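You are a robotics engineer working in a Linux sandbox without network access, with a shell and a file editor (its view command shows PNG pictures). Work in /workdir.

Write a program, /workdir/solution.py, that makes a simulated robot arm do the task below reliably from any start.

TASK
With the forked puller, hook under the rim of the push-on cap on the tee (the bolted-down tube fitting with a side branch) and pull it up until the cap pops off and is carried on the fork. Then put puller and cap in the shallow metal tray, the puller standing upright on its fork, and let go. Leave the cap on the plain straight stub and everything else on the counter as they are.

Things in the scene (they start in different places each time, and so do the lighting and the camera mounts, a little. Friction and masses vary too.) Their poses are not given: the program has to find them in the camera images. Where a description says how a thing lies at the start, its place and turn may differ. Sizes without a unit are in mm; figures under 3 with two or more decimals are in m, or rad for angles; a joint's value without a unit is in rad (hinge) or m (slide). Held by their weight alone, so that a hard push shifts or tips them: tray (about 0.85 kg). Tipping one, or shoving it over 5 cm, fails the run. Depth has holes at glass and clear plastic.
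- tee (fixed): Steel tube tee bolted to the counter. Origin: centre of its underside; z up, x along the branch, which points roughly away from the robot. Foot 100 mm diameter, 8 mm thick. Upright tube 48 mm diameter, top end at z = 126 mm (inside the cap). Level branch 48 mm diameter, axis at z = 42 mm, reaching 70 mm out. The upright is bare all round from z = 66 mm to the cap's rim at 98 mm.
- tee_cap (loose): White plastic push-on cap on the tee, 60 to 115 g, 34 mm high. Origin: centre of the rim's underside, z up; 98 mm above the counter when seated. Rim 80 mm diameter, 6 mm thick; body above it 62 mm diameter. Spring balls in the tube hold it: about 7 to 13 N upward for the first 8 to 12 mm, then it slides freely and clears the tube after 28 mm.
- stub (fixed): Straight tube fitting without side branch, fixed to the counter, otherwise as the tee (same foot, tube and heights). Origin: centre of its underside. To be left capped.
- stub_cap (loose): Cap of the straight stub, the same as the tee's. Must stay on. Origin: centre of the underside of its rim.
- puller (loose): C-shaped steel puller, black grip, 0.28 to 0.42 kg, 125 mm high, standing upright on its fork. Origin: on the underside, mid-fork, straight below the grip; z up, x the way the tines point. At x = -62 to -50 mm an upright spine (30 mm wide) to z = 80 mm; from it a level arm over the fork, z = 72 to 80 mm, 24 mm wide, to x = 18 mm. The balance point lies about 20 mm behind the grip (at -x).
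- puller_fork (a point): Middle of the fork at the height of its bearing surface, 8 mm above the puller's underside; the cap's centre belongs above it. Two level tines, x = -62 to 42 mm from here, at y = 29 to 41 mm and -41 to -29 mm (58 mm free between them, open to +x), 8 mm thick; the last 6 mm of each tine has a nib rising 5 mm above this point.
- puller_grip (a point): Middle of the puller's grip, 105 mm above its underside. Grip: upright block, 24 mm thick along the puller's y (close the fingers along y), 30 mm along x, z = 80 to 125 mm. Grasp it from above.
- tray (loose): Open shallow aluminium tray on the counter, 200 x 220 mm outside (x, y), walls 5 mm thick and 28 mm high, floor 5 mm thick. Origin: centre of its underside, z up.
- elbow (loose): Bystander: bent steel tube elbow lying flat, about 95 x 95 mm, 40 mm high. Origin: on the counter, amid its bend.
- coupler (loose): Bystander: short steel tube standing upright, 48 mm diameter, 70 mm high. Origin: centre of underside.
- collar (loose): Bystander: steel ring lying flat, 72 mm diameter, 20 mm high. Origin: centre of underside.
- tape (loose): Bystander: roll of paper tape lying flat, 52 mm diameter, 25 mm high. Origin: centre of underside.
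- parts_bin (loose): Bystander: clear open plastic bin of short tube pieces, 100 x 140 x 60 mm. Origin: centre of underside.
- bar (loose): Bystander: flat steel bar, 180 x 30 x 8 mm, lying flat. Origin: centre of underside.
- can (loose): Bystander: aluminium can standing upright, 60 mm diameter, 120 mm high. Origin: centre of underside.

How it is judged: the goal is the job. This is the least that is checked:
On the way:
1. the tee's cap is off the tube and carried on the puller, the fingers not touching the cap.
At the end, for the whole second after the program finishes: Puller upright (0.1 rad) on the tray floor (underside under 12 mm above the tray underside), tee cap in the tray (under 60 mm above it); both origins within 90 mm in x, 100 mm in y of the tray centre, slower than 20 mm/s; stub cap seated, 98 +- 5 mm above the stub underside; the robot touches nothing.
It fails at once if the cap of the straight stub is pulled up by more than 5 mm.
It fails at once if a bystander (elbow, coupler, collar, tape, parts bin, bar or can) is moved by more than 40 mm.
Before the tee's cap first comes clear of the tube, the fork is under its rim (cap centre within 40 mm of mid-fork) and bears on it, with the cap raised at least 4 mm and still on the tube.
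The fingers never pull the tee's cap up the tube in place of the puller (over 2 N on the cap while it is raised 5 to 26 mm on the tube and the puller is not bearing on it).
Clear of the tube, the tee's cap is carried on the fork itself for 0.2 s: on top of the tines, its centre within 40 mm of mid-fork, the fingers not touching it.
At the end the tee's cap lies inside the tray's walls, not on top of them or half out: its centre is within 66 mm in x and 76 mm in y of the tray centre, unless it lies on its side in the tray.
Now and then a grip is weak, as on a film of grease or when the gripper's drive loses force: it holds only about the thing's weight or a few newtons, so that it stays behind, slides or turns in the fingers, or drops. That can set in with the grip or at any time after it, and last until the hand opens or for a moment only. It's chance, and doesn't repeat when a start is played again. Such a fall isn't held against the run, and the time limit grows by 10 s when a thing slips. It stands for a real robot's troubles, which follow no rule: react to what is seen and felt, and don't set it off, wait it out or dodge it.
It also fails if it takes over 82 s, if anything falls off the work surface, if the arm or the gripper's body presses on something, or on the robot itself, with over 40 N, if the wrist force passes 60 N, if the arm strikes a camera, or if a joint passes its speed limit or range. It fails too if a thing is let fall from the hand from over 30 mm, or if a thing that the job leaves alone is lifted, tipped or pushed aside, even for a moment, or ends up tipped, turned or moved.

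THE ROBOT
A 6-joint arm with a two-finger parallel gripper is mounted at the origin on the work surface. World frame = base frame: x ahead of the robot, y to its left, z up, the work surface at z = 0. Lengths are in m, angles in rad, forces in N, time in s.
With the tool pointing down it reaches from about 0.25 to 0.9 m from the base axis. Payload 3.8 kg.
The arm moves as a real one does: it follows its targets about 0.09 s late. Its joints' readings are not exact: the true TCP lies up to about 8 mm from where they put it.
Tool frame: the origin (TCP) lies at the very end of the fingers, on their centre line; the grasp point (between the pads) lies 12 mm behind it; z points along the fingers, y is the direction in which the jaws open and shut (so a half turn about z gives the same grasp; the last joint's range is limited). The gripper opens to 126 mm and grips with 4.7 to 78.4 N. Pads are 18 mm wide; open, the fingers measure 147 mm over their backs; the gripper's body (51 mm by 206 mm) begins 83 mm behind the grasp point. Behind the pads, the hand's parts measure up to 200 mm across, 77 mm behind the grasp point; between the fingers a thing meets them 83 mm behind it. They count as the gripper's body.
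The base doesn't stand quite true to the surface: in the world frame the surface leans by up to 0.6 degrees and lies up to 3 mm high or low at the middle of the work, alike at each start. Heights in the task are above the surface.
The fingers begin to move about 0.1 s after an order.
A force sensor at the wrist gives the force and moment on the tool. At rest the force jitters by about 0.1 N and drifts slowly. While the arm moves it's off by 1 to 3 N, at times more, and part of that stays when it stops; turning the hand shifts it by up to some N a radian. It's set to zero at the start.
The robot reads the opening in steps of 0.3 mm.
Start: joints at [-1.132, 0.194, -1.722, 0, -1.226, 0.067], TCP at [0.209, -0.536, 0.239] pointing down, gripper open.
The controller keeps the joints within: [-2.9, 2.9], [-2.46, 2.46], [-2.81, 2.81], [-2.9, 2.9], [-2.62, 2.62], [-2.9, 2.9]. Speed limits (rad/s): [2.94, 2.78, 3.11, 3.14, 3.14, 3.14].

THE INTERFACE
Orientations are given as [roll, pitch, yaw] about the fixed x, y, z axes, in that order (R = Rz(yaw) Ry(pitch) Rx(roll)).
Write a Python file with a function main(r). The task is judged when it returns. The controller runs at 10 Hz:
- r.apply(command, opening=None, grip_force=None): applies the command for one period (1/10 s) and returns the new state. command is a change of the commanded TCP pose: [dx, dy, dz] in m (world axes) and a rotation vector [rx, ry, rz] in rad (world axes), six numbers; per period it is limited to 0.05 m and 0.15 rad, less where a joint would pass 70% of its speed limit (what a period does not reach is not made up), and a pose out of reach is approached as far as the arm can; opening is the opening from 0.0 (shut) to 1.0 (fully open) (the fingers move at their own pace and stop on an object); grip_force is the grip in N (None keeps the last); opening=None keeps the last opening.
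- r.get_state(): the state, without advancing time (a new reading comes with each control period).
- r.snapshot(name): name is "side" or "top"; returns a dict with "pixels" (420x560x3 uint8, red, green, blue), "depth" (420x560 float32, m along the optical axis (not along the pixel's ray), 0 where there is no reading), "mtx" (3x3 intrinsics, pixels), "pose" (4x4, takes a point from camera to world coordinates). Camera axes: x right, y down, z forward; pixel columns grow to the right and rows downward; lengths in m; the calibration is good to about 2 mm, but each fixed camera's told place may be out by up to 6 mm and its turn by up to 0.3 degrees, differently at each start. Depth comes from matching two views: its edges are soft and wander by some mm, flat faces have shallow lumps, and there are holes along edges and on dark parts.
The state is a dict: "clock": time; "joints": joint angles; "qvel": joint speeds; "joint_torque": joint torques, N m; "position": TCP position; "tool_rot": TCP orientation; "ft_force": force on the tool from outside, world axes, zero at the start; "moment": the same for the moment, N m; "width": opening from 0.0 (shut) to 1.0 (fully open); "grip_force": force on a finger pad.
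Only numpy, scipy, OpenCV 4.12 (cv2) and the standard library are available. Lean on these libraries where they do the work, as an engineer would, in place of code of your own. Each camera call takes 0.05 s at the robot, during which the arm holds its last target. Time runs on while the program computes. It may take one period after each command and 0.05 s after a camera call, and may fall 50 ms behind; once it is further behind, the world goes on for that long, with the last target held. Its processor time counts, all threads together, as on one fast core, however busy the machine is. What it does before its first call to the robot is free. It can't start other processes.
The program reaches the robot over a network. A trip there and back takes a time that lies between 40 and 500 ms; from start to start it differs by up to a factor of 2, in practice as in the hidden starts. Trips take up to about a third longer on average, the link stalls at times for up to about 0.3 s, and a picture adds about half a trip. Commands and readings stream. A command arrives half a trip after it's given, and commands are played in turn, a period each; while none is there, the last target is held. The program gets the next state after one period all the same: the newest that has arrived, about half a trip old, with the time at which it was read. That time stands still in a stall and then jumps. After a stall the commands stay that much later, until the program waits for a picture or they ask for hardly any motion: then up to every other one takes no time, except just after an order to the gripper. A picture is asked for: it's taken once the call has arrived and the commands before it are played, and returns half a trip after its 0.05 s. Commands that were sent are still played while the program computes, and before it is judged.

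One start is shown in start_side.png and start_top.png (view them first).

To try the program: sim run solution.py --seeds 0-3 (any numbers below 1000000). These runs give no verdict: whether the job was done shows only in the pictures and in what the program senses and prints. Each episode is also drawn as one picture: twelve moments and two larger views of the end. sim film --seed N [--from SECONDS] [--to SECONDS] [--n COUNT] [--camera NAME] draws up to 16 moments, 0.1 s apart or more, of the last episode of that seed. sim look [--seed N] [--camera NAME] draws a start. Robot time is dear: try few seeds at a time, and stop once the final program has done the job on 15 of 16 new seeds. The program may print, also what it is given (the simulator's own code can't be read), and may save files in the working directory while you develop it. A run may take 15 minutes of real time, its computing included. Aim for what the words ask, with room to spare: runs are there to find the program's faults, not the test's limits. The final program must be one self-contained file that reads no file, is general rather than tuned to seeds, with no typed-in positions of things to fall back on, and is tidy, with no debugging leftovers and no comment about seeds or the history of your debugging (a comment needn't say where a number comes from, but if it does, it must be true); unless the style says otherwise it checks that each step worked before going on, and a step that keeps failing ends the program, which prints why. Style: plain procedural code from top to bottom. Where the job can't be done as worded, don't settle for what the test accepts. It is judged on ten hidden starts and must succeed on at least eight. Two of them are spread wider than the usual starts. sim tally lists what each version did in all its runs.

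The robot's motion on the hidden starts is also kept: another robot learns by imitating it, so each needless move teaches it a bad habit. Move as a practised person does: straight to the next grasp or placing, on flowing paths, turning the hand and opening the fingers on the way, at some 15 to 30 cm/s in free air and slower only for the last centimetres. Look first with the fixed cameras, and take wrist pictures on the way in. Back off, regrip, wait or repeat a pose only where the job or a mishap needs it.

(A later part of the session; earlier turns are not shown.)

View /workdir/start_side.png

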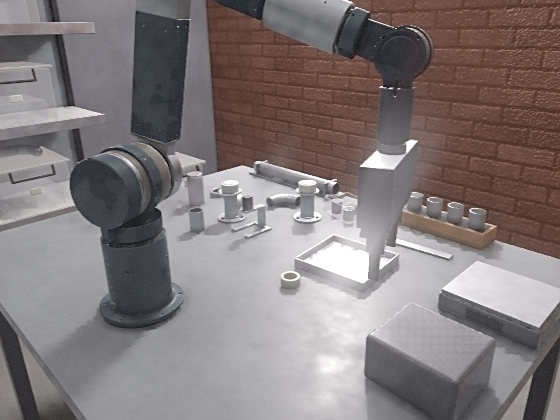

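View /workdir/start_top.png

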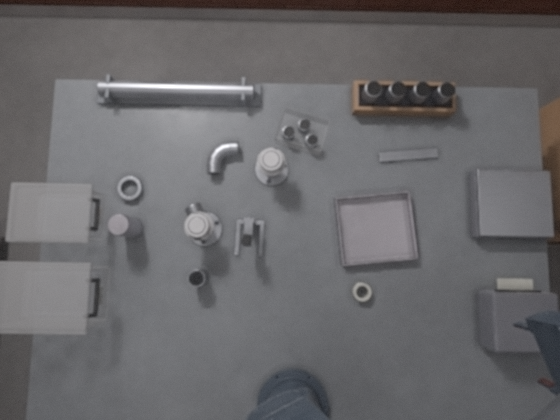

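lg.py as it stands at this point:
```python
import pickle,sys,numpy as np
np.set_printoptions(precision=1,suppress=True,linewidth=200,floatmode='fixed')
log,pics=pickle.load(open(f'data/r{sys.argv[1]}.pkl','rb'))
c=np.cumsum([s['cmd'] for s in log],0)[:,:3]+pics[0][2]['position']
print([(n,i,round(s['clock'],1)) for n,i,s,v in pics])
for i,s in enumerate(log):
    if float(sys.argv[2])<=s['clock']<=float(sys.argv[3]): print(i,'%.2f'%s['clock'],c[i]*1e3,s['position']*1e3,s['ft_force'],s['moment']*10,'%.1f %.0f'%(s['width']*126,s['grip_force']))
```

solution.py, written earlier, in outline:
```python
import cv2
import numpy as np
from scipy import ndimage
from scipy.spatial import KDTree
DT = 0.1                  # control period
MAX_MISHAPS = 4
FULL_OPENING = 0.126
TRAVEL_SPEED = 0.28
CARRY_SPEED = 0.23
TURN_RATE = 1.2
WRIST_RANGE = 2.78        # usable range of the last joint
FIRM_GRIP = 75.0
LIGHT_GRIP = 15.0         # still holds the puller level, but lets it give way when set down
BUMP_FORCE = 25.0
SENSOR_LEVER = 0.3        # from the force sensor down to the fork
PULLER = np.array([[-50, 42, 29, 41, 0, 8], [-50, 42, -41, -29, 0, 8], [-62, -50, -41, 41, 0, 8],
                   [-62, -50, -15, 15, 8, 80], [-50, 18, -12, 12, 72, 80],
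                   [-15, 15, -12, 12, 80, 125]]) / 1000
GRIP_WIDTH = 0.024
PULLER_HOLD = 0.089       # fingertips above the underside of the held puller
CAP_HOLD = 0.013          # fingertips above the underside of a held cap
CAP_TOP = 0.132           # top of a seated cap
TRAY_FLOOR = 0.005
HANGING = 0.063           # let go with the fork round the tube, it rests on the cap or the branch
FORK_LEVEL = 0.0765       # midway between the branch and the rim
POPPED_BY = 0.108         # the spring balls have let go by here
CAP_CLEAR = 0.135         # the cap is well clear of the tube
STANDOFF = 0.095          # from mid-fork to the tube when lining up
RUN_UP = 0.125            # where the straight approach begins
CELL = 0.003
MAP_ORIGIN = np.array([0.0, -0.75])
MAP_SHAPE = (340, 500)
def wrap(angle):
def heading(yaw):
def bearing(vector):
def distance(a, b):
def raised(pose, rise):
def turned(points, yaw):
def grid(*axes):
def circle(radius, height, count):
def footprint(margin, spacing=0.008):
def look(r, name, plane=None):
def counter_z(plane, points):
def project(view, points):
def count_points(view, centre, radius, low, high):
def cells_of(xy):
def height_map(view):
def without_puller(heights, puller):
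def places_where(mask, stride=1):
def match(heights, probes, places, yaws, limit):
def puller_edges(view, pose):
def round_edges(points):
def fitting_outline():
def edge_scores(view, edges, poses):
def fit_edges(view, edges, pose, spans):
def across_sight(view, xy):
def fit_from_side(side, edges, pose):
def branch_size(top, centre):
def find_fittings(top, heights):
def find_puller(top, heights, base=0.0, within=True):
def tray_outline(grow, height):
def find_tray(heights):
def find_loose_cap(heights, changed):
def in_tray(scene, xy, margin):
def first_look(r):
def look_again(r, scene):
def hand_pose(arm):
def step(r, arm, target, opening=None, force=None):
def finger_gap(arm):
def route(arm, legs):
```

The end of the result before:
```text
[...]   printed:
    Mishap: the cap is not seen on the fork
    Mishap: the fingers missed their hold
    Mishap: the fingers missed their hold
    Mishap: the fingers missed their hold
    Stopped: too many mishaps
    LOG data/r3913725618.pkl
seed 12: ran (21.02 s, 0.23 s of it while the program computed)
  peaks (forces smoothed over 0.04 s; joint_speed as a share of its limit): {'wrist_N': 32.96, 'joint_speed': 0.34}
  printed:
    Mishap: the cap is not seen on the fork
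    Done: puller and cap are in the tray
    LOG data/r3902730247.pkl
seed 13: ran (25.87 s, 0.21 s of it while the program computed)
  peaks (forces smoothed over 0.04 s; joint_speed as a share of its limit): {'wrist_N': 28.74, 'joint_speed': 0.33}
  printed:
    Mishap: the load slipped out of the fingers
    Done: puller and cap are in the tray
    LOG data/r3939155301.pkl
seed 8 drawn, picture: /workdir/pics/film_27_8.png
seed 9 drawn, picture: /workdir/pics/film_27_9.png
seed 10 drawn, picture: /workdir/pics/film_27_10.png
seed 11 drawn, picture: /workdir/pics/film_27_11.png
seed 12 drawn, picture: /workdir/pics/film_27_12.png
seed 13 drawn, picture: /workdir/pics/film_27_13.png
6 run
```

```bash
cd /workdir; cat > t8.py <<'E'
from solution import *
import pickle,sys
class R:
    def __init__(s,d): s.d=d
    def snapshot(s,n): return s.d[n]
def crop(view,c,w=44,k=3):
    c=np.rint(project(view,np.array(c))).astype(int)
    im=cv2.getRectSubPix(np.ascontiguousarray(view['pixels'][...,::-1]),(2*w+1,2*w+1),(float(c[0]),float(c[1])))
    return cv2.normalize(cv2.resize(im,None,fx=k,fy=k,interpolation=cv2.INTER_CUBIC),None,0,255,cv2.NORM_MINMAX)
def load(f):
    log,pics=pickle.load(open(f'data/r{f}.pkl','rb'))
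    return log,pics,first_look(R({'top':pics[0][3],'side':pics[1][3]}))
if __name__=='__main__':
  np.set_printoptions(precision=3,suppress=True,linewidth=200)
  rows=[]
  for f in sys.argv[1:]:
    log,pics,sc=load(f);row=[];print(f,sc['tee'],sc['puller'],sc['tray'])
    for n,i,s,v in pics[2:]:
        V=look(R({n:v}),n,sc[n+'_plane'])
        if n=='side':
            c=s['position']-[0,0,.04]
            if distance(c,sc['tray'])<.06: c[2]=.06;print('  side',count_points(V,sc['tray'],.05,.1,.14),count_points(V,c,.035,.03,.055))
        else:
            t=look_again(R({n:v}),sc);print('  top',t,sc['puller'],sc['cap_is'],sc['cap'])
            H=height_map(V);ch=cv2.GaussianBlur(np.maximum(H-ndimage.maximum_filter(sc['fixed'],5)-.01,0),(0,0),8);ch[:90]=0;ch[260:]=0;ch[:,:90]=0;ch[:,420:]=0
            c=np.r_[np.array(np.unravel_index(ch.argmax(),ch.shape))*CELL+MAP_ORIGIN,.03]
        row.append(crop(V,c))
    rows.append(np.hstack((row+[row[0]*0]*7)[:7]))
  cv2.imwrite('a.png',np.vstack(rows))
E
python3 t8.py 3916773341 3910755155 3881631800 3913725618 3902730247 3939155301;  python3 lg.py 3916773341 3.3 7; python3 lg.py 3939155301 3.3 7
```

View /workdir/a.png

```text
3916773341 [0.512 0.046] [ 0.439 -0.081  0.    -0.128] [ 0.567 -0.276  0.005 -0.071]
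  top None [ 0.434 -0.09   0.    -0.136] on tee None
  side 79 34
  top None [ 0.569 -0.28   0.005  0.733] loose [ 0.03  -0.621  0.     0.   ]
  top None [ 0.58  -0.337  0.005 -0.07 ] loose [ 0.024 -0.573  0.     0.   ]
  top None [ 0.58  -0.337  0.005 -0.056] loose [ 0.105 -0.351  0.     0.   ]
  top None [ 0.579 -0.336  0.005 -0.047] loose [ 0.591 -0.372  0.     0.   ]
3910755155 [0.637 0.349] [0.482 0.105 0.    0.658] [ 0.567 -0.261  0.005  0.349]
  side 101 18
  top None [ 0.57  -0.26   0.005  0.827] loose [ 0.024 -0.384  0.     0.   ]
  top None [ 0.597 -0.314  0.005  0.229] loose [ 0.048 -0.294  0.     0.   ]
  top None [ 0.597 -0.313  0.005  0.215] loose [ 0.027 -0.588  0.     0.   ]
  top None [ 0.597 -0.314  0.005  0.229] loose [ 0.084 -0.348  0.     0.   ]
  top None [ 0.597 -0.313  0.005  0.229] loose [ 0.024 -0.57   0.     0.   ]
3881631800 [ 0.604 -0.003] [0.451 0.055 0.    0.792] [ 0.546 -0.345  0.005 -0.131]
  side 70 75
3913725618 [ 0.511 -0.097] [ 0.378  0.177  0.    -2.858] [ 0.489 -0.297  0.005  0.029]
  side 85 30
  top None [ 0.481 -0.3    0.005  0.783] loose [ 0.075 -0.561  0.     0.   ]
  top None [ 0.464 -0.351  0.005 -3.13 ] loose [ 0.087 -0.588  0.     0.   ]
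  top None [ 0.464 -0.351  0.005 -3.156] loose [ 0.072 -0.387  0.     0.   ]
  top None [ 0.467 -0.359  0.005 -2.937] loose [ 0.207 -0.468  0.     0.   ]
  top None [ 0.463 -0.353  0.005 -3.126] loose [ 0.204 -0.345  0.     0.   ]
3902730247 [0.626 0.29 ] [ 0.491  0.071  0.    -0.643] [ 0.465 -0.198  0.005  0.289]
  side 53 45
  top None [ 0.467 -0.19   0.005  0.883] on fork [ 0.465 -0.186  0.005  0.   ]
3939155301 [0.492 0.318] [ 0.43   0.032  0.    -0.871] [ 0.45  -0.375  0.005  0.349]
  top None [ 0.429  0.034  0.    -0.892] on tee None
  side 116 155
[('top', 0, 0.2), ('side', 0, 0.4), ('top', 59, 6.7), ('side', 104, 11.6), ('side', 194, 20.8), ('top', 215, 23.2), ('top', 293, 31.3), ('top', 363, 38.6), ('top', 422, 44.9)]
27 3.37 [439.1 -80.5  89.6] [439.9 -80.9  96.4] [ 1.4  0.2 -1.0] [-0.0 -0.1 -0.2] 69.0 0
28 3.47 [439.1 -80.5  89.6] [439.6 -80.9  92.2] [ 0.9  0.2 -0.3] [ 0.2  0.0 -0.1] 69.0 0
29 3.56 [439.1 -80.5  89.6] [439.9 -80.9  91.5] [1.4 0.1 0.1] [ 0.1 -0.0 -0.0] 69.0 0
30 3.67 [439.1 -80.5  89.6] [440.1 -80.9  91.5] [ 1.5 -0.0  0.2] [ 0.0 -0.1 -0.3] 59.9 0
31 3.77 [439.1 -80.5  89.6] [440.2 -80.9  91.5] [1.8 0.3 0.4] [ 1.2 -0.9 -0.4] 39.3 0
32 3.86 [439.1 -80.5  89.6] [440.2 -80.9  91.5] [1.5 0.2 0.6] [-1.4  0.1 -0.1] 23.7 73
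33 3.97 [439.1 -80.5  90.9] [440.2 -80.9  91.5] [ 1.8 -0.1  0.8] [-1.4 -0.9  0.2] 23.7 73
34 4.07 [439.1 -80.5  95.9] [440.1 -80.9  91.4] [2.4 0.1 1.5] [-1.1 -1.9  0.1] 23.7 20
35 4.17 [439.1 -80.5 105.9] [440.0 -80.9  91.4] [1.9 0.1 0.8] [-0.9 -1.0 -0.2] 23.7 18
36 4.27 [439.0 -80.3 119.1] [437.0 -80.6  92.0] [ 1.8 -0.0 -3.0] [-0.4 -0.5 -0.0] 23.7 18
37 4.37 [438.6 -79.3 131.5] [433.1 -80.2  99.5] [ 0.6  0.7 -3.1] [-0.5  0.1 -0.0] 23.7 18
38 4.46 [437.7 -76.8 140.5] [435.3 -80.4 113.8] [ 1.4 -0.0 -1.5] [ 0.7  0.2 -0.5] 23.7 18
39 4.56 [436.2 -73.0 146.0] [438.7 -80.8 130.3] [1.9 0.6 0.8] [ 0.0 -0.2 -0.2] 9.0 0
40 4.66 [434.9 -69.6 152.6] [439.3 -79.9 141.6] [ 1.9 -0.0  0.8] [-0.3  0.0 -0.3] 1.1 0
41 4.77 [434.1 -67.7 162.9] [437.2 -76.4 148.1] [ 1.8  0.2 -0.4] [-0.0 -0.1 -0.2] 0.6 0
42 4.87 [434.1 -67.7 178.1] [434.6 -72.8 153.8] [1.9 0.6 0.3] [ 0.3  0.1 -0.1] 0.6 0
43 4.97 [434.6 -69.2 196.7] [433.1 -70.6 163.3] [ 1.1  0.3 -0.5] [ 0.3 -0.1 -0.2] 0.6 0
44 5.07 [433.3 -72.5 214.9] [433.0 -70.1 177.9] [ 1.1  0.2 -1.0] [-0.0  0.3  0.0] 0.6 0
45 5.16 [426.3 -79.9 228.1] [434.1 -70.1 194.8] [ 2.4 -0.1 -0.3] [-0.0 -0.1 -0.1] 0.6 0
46 5.26 [411.8 -92.3 234.9] [434.3 -71.5 213.6] [2.2 1.4 0.1] [ 0.5 -0.7 -0.2] 0.6 0
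47 5.37 [ 391.8 -108.6  237.0] [428.8 -78.3 229.3] [ 1.8  0.7 -0.2] [ 0.8 -0.4 -0.1] 0.6 0
48 5.46 [ 370.0 -126.1  237.5] [419.5 -89.7 239.1] [2.9 0.6 1.0] [ 0.6 -0.9 -0.2] 0.6 0
49 5.57 [ 348.2 -143.6  238.0] [ 399.4 -107.3  243.1] [1.7 0.5 0.6] [ 0.1 -0.3 -0.4] 0.6 0
50 5.66 [ 326.3 -161.2  238.4] [ 378.4 -123.4  243.0] [ 0.9 -0.6 -0.7] [ 0.0  0.1 -0.3] 0.6 0
51 5.77 [ 304.5 -178.7  238.9] [ 354.0 -142.7  243.1] [ 1.7  0.2 -0.6] [ 0.1  0.1 -0.2] 0.6 0
52 5.87 [ 282.7 -196.2  239.4] [ 332.3 -160.6  243.8] [ 1.6  0.4 -0.0] [ 0.1  0.1 -0.1] 0.6 0
53 5.97 [ 260.8 -213.8  239.9] [ 310.5 -178.5  244.4] [ 1.9 -0.7 -0.3] [ 0.0  0.2 -0.3] 0.6 0
54 6.07 [ 239.8 -230.6  240.4] [ 288.7 -196.3  244.9] [ 0.8 -0.3 -0.4] [ 0.1  0.2 -0.3] 0.6 0
55 6.17 [ 222.3 -244.7  240.8] [ 266.9 -214.1  245.4] [ 2.1  0.5 -0.0] [ 0.0  0.0 -0.2] 0.6 0
56 6.27 [ 211.0 -253.8  241.1] [ 245.9 -231.2  245.9] [0.8 0.4 0.1] [-0.1  0.3 -0.2] 0.6 0
57 6.36 [ 206.1 -257.7  241.2] [ 229.1 -244.8  246.3] [ 1.6  0.2 -0.3] [-0.5  0.8 -0.2] 0.6 0
58 6.46 [ 205.1 -258.5  241.2] [ 216.2 -255.2  246.6] [ 1.0 -0.3  0.0] [-0.5  1.0 -0.2] 0.6 0
59 6.92 [ 207.0 -257.2  240.6] [ 206.1 -259.4  243.7] [1.7 0.2 0.1] [ 0.0  0.0 -0.1] 0.6 0
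[('top', 0, 0.1), ('side', 0, 0.3), ('top', 64, 7.0), ('side', 123, 13.2), ('side', 232, 24.5)]
28 3.34 [430.3  32.5  94.8] [432.9  32.4 121.8] [-0.3 -0.3 -0.3] [ 0.0  0.0 -0.3] 69.0 0
29 3.45 [430.3  32.5  89.7] [431.7  32.3 106.5] [ 0.1 -0.1 -0.2] [0.1 0.4 0.0] 69.0 0
30 3.55 [430.3  32.5  88.4] [431.1  32.1  96.3] [ 0.1 -0.0 -0.5] [-0.0  0.2 -0.0] 69.0 0
31 3.65 [430.3  32.5  88.4] [430.7  32.1  91.2] [ 0.3 -0.3 -0.5] [ 0.2  0.3 -0.0] 69.0 0
32 3.74 [430.3  32.5  88.4] [431.0  32.1  90.2] [0.2 0.0 0.1] [ 0.2 -0.0 -0.1] 69.0 0
33 3.84 [430.3  32.5  88.4] [431.1  32.2  90.2] [ 0.1 -0.3  0.1] [ 0.1  0.1 -0.0] 55.1 0
34 3.94 [430.3  32.5  88.4] [431.2  32.2  90.2] [-0.0 -0.2  0.1] [-0.0  0.1 -0.0] 33.6 0
35 4.05 [430.3  32.5  88.4] [431.2  32.2  90.2] [ 0.1 -0.0 -1.3] [0.3 0.1 0.1] 23.7 74
36 4.15 [430.3  32.5  89.7] [431.2  32.2  90.2] [ 0.2 -0.0 -1.1] [0.3 0.1 0.1] 23.7 74
37 4.24 [430.3  32.5  94.7] [431.2  32.2  90.2] [ 0.0  0.2 -0.2] [ 0.5  0.3 -0.2] 24.0 12
38 4.34 [430.3  32.5 104.7] [431.2  32.2  90.2] [0.6 0.3 0.2] [ 0.9 -0.8 -0.1] 24.0 9
39 4.45 [430.3  32.9 118.3] [426.3  31.4  92.6] [-0.3 -0.7 -1.7] [ 1.0 -1.0 -0.0] 24.0 9
40 4.54 [430.5  35.0 132.7] [424.8  31.1 102.3] [-0.7 -0.3 -1.3] [ 1.1 -0.6  0.1] 24.0 9
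41 4.64 [431.0  40.1 146.3] [427.7  31.6 118.9] [ 0.3 -0.0 -0.8] [-0.2  0.2 -0.0] 23.7 9
42 4.74 [431.7  47.9 159.1] [429.6  33.3 134.6] [-0.2 -0.8 -0.3] [-0.5 -0.2 -0.0] 4.5 0
43 4.85 [432.3  54.7 172.5] [430.3  38.9 149.3] [-0.4 -0.4 -0.2] [-0.2 -0.1 -0.1] 0.6 0
44 4.94 [432.6  58.1 187.5] [430.8  45.7 161.0] [-0.2 -0.6 -0.5] [-0.0 -0.0  0.1] 0.6 0
45 5.04 [432.2  56.8 204.3] [431.1  52.1 174.3] [-0.4 -0.1 -0.3] [ 0.3 -0.1  0.3] 0.6 0
46 5.14 [429.8  50.2 220.6] [431.2  55.0 189.4] [ 0.8  0.2 -0.3] [ 0.5 -0.2  0.2] 0.6 0
47 5.24 [423.0  38.0 232.4] [430.6  54.6 206.0] [ 0.4  0.8 -0.2] [ 0.8 -0.4  0.2] 0.6 0
48 5.34 [411.1  20.4 238.1] [428.1  49.0 221.9] [1.0 0.3 0.9] [ 0.8 -0.7  0.0] 0.6 0
49 5.45 [395.6  -0.9 239.5] [422.4  35.3 235.7] [0.3 1.4 0.8] [ 0.6 -0.7  0.2] 0.6 0
50 5.54 [378.9 -23.4 239.6] [413.4  18.5 242.6] [1.0 0.3 1.6] [ 0.5 -0.8  0.1] 0.6 0
51 5.64 [362.3 -45.9 239.7] [397.0  -3.4 243.5] [-0.8  0.5 -0.3] [ 0.0  0.1 -0.0] 0.6 0
52 5.74 [345.6 -68.4 239.8] [379.4 -26.3 243.0] [ 0.4 -0.6 -1.3] [ 0.1  0.2 -0.0] 0.6 0
53 5.84 [329.0 -91.0 239.9] [362.6 -49.1 243.0] [0.2 0.7 0.4] [-0.0  0.2 -0.0] 0.6 0
54 5.95 [ 312.3 -113.5  240.0] [344.8 -73.8 243.3] [ 0.1 -0.2  1.4] [0.2 0.1 0.1] 0.6 0
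55 6.04 [ 295.7 -136.0  240.1] [329.7 -94.7 243.5] [ 0.7 -0.1  0.6] [0.1 0.1 0.1] 0.6 0
56 6.15 [ 279.1 -158.5  240.2] [ 311.8 -119.3  243.6] [ 1.2  0.1 -0.1] [ 0.0 -0.0 -0.1] 0.6 0
57 6.24 [ 262.4 -181.0  240.3] [ 296.6 -140.2  243.8] [ 0.5 -0.3  0.3] [0.1 0.0 0.0] 0.6 0
58 6.34 [ 245.8 -203.5  240.4] [ 280.0 -163.1  243.9] [ 0.5 -0.1  0.0] [0.0 0.0 0.0] 0.6 0
59 6.44 [ 229.9 -225.0  240.4] [ 263.4 -185.9  244.1] [ 0.4 -0.8 -0.1] [-0.1  0.1  0.1] 0.6 0
60 6.54 [ 217.0 -242.5  240.5] [ 246.3 -208.1  244.1] [ 1.7 -0.4  0.3] [-0.1  0.0  0.0] 0.6 0
61 6.64 [ 209.0 -253.3  240.6] [ 228.5 -227.3  243.4] [-0.5 -0.6 -0.5] [-0.1  0.4 -0.1] 0.6 0
62 6.74 [ 205.7 -257.7  240.6] [ 214.5 -242.4  242.7] [-1.0 -1.3 -0.6] [-0.6  0.5 -0.0] 0.6 0
63 6.85 [ 205.1 -258.5  240.6] [ 206.2 -252.6  242.8] [-0.4 -1.1  0.0] [-0.6  0.4  0.0] 0.6 0
```

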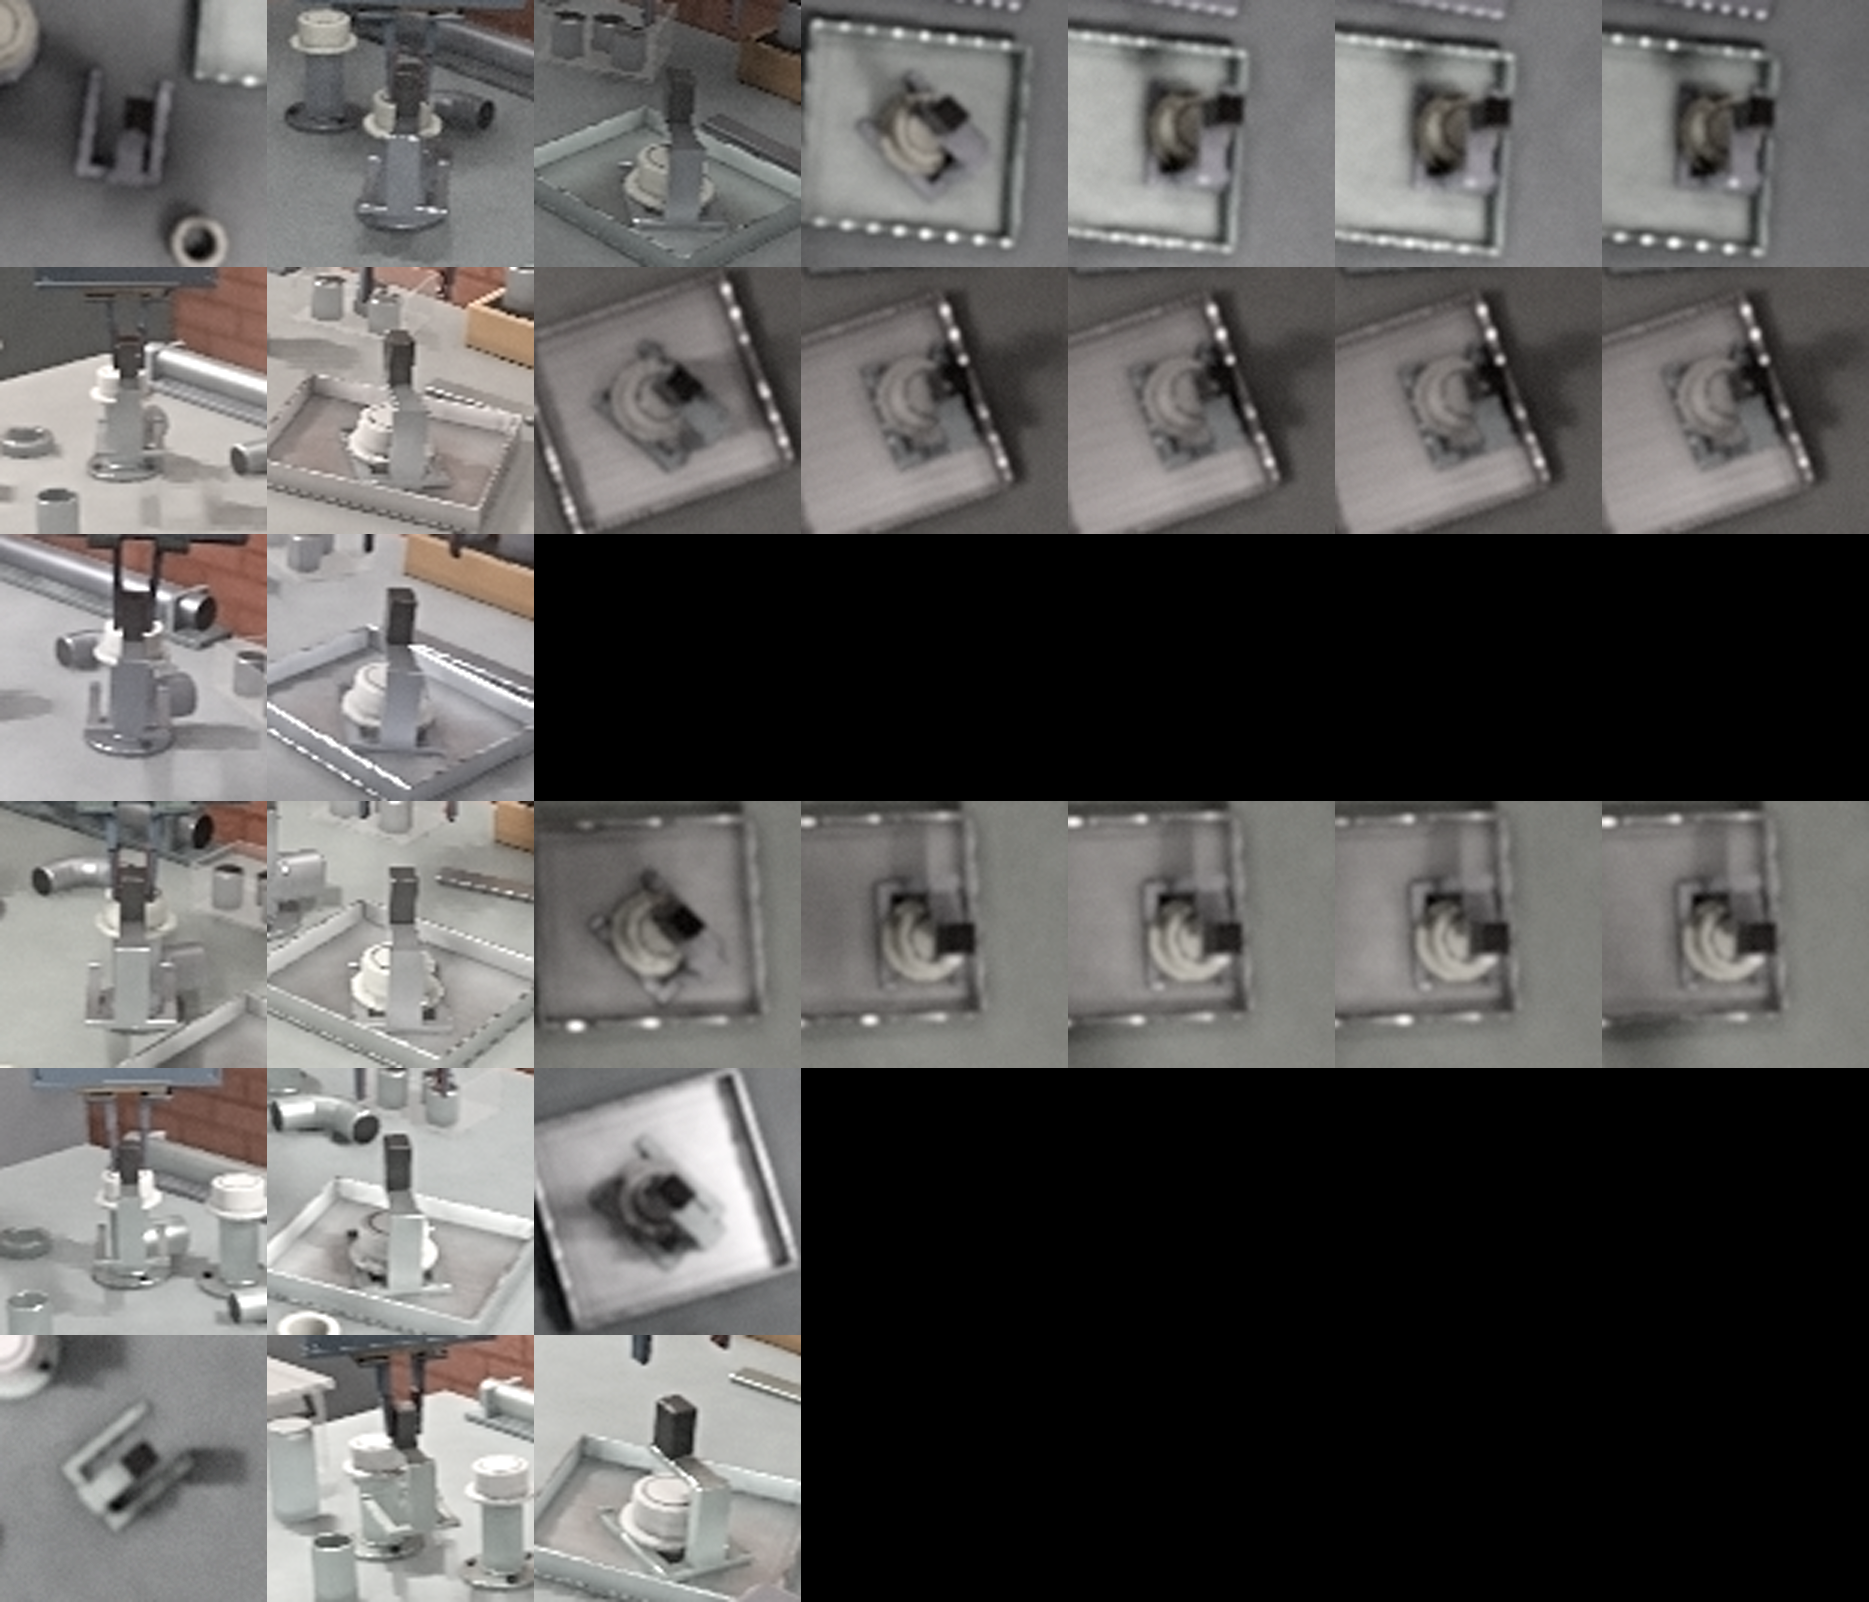

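```bash
cd /workdir; python3 - <<'E'
import pickle,glob,numpy as np
for f in sorted(glob.glob('data/r*.pkl')):
    log,_=pickle.load(open(f,'rb'))
    g=[(i,round(s['grip_force'])) for i,s in enumerate(log) if .17<s['width']<.2 and s['grip_force']<65]
    print(f,g[:14])
E
cat > t9.py <<'E'
from t8 import *
import glob
for f in sorted(glob.glob('data/r3[489]*.pkl')):
    log,pics,sc=load(f[6:-4]);o=[]
    for n,i,s,v in pics:
        if n=='top':
            V=look(R({n:v}),n,sc['top_plane']);p=find_puller(V,height_map(V))
            o.append(None if p is None else (round(p[1],2).item(),count_points(V,p,.04,.03,.052)))
    print(o)
E
python3 t9.py
```

```text
data/r3275739967.pkl []
data/r3277221083.pkl []
data/r3277264168.pkl [(38, 33)]
data/r3277268597.pkl []
data/r3468409780.pkl [(180, 16)]
data/r3468623957.pkl []
data/r3469114275.pkl [(190, 19)]
data/r3471140200.pkl [(191, 21)]
data/r3495684064.pkl []
data/r3497121077.pkl []
data/r3634310335.pkl [(52, 20), (53, 20), (54, 20), (55, 20), (56, 20), (57, 20), (58, 20), (59, 20), (60, 20), (61, 20), (62, 20), (63, 20), (64, 20), (65, 20)]
data/r3637067489.pkl [(44, 45), (45, 20), (46, 20), (47, 20), (48, 20), (49, 20), (50, 20), (51, 20), (52, 20), (53, 20), (54, 20), (55, 20), (56, 20), (57, 20)]
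data/r3641103461.pkl [(43, 20), (44, 20), (45, 20), (46, 20), (47, 20), (48, 20), (49, 20), (50, 20), (51, 20), (52, 20), (53, 20), (54, 20), (55, 20), (56, 20)]
data/r3881631800.pkl [(127, 15), (128, 15), (129, 15), (130, 15), (131, 15), (132, 15), (133, 15), (134, 15), (135, 15), (136, 15), (137, 15)]
data/r3902730247.pkl [(142, 15), (143, 15), (144, 15), (145, 15), (146, 15), (147, 15), (148, 15), (149, 15), (150, 15), (151, 15), (152, 15)]
data/r3910755155.pkl [(141, 15), (142, 15), (143, 15), (144, 15), (145, 15), (146, 15), (147, 15), (148, 15), (149, 15), (150, 15), (222, 15), (223, 15), (224, 15), (225, 15)]
data/r3913725618.pkl [(51, 33), (153, 15), (154, 15), (155, 15), (156, 15), (157, 15), (158, 15), (159, 15), (160, 15), (161, 15), (243, 15), (244, 15), (245, 15), (246, 15)]
data/r3916773341.pkl [(34, 20), (35, 18), (36, 18), (37, 18), (38, 18), (175, 15), (176, 15), (177, 15), (178, 15), (179, 15), (180, 15), (181, 15), (182, 15), (183, 15)]
data/r3939155301.pkl [(37, 12), (38, 9), (39, 9), (40, 9), (41, 9), (209, 15), (210, 15), (211, 15), (212, 15), (213, 15), (214, 15), (215, 15), (216, 15), (217, 15)]
[(0.12, 27), (-0.32, 198)]
[(0.13, 22), (-0.21, 155)]
[(-0.06, 19), (-0.34, 190)]
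[(0.05, 21), (-0.29, 190)]
[(-0.02, 34), (-0.3, 161)]
[(0.11, 14), (-0.37, 209)]
[(0.05, 25)]
[(0.07, 10), (-0.19, 182)]
[(0.11, 15), (-0.26, 191), (-0.31, 195), (-0.31, 175), (-0.31, 189), (-0.31, 179)]
[(0.18, 21), (-0.3, 169), (-0.35, 196), (-0.35, 210), (-0.36, 188), (0.5, 44)]
[(-0.08, 43), (-0.09, 27), (-0.28, 177), (-0.34, 182), (-0.34, 189), (-0.34, 194)]
[(0.03, 20), (0.03, 20)]
```

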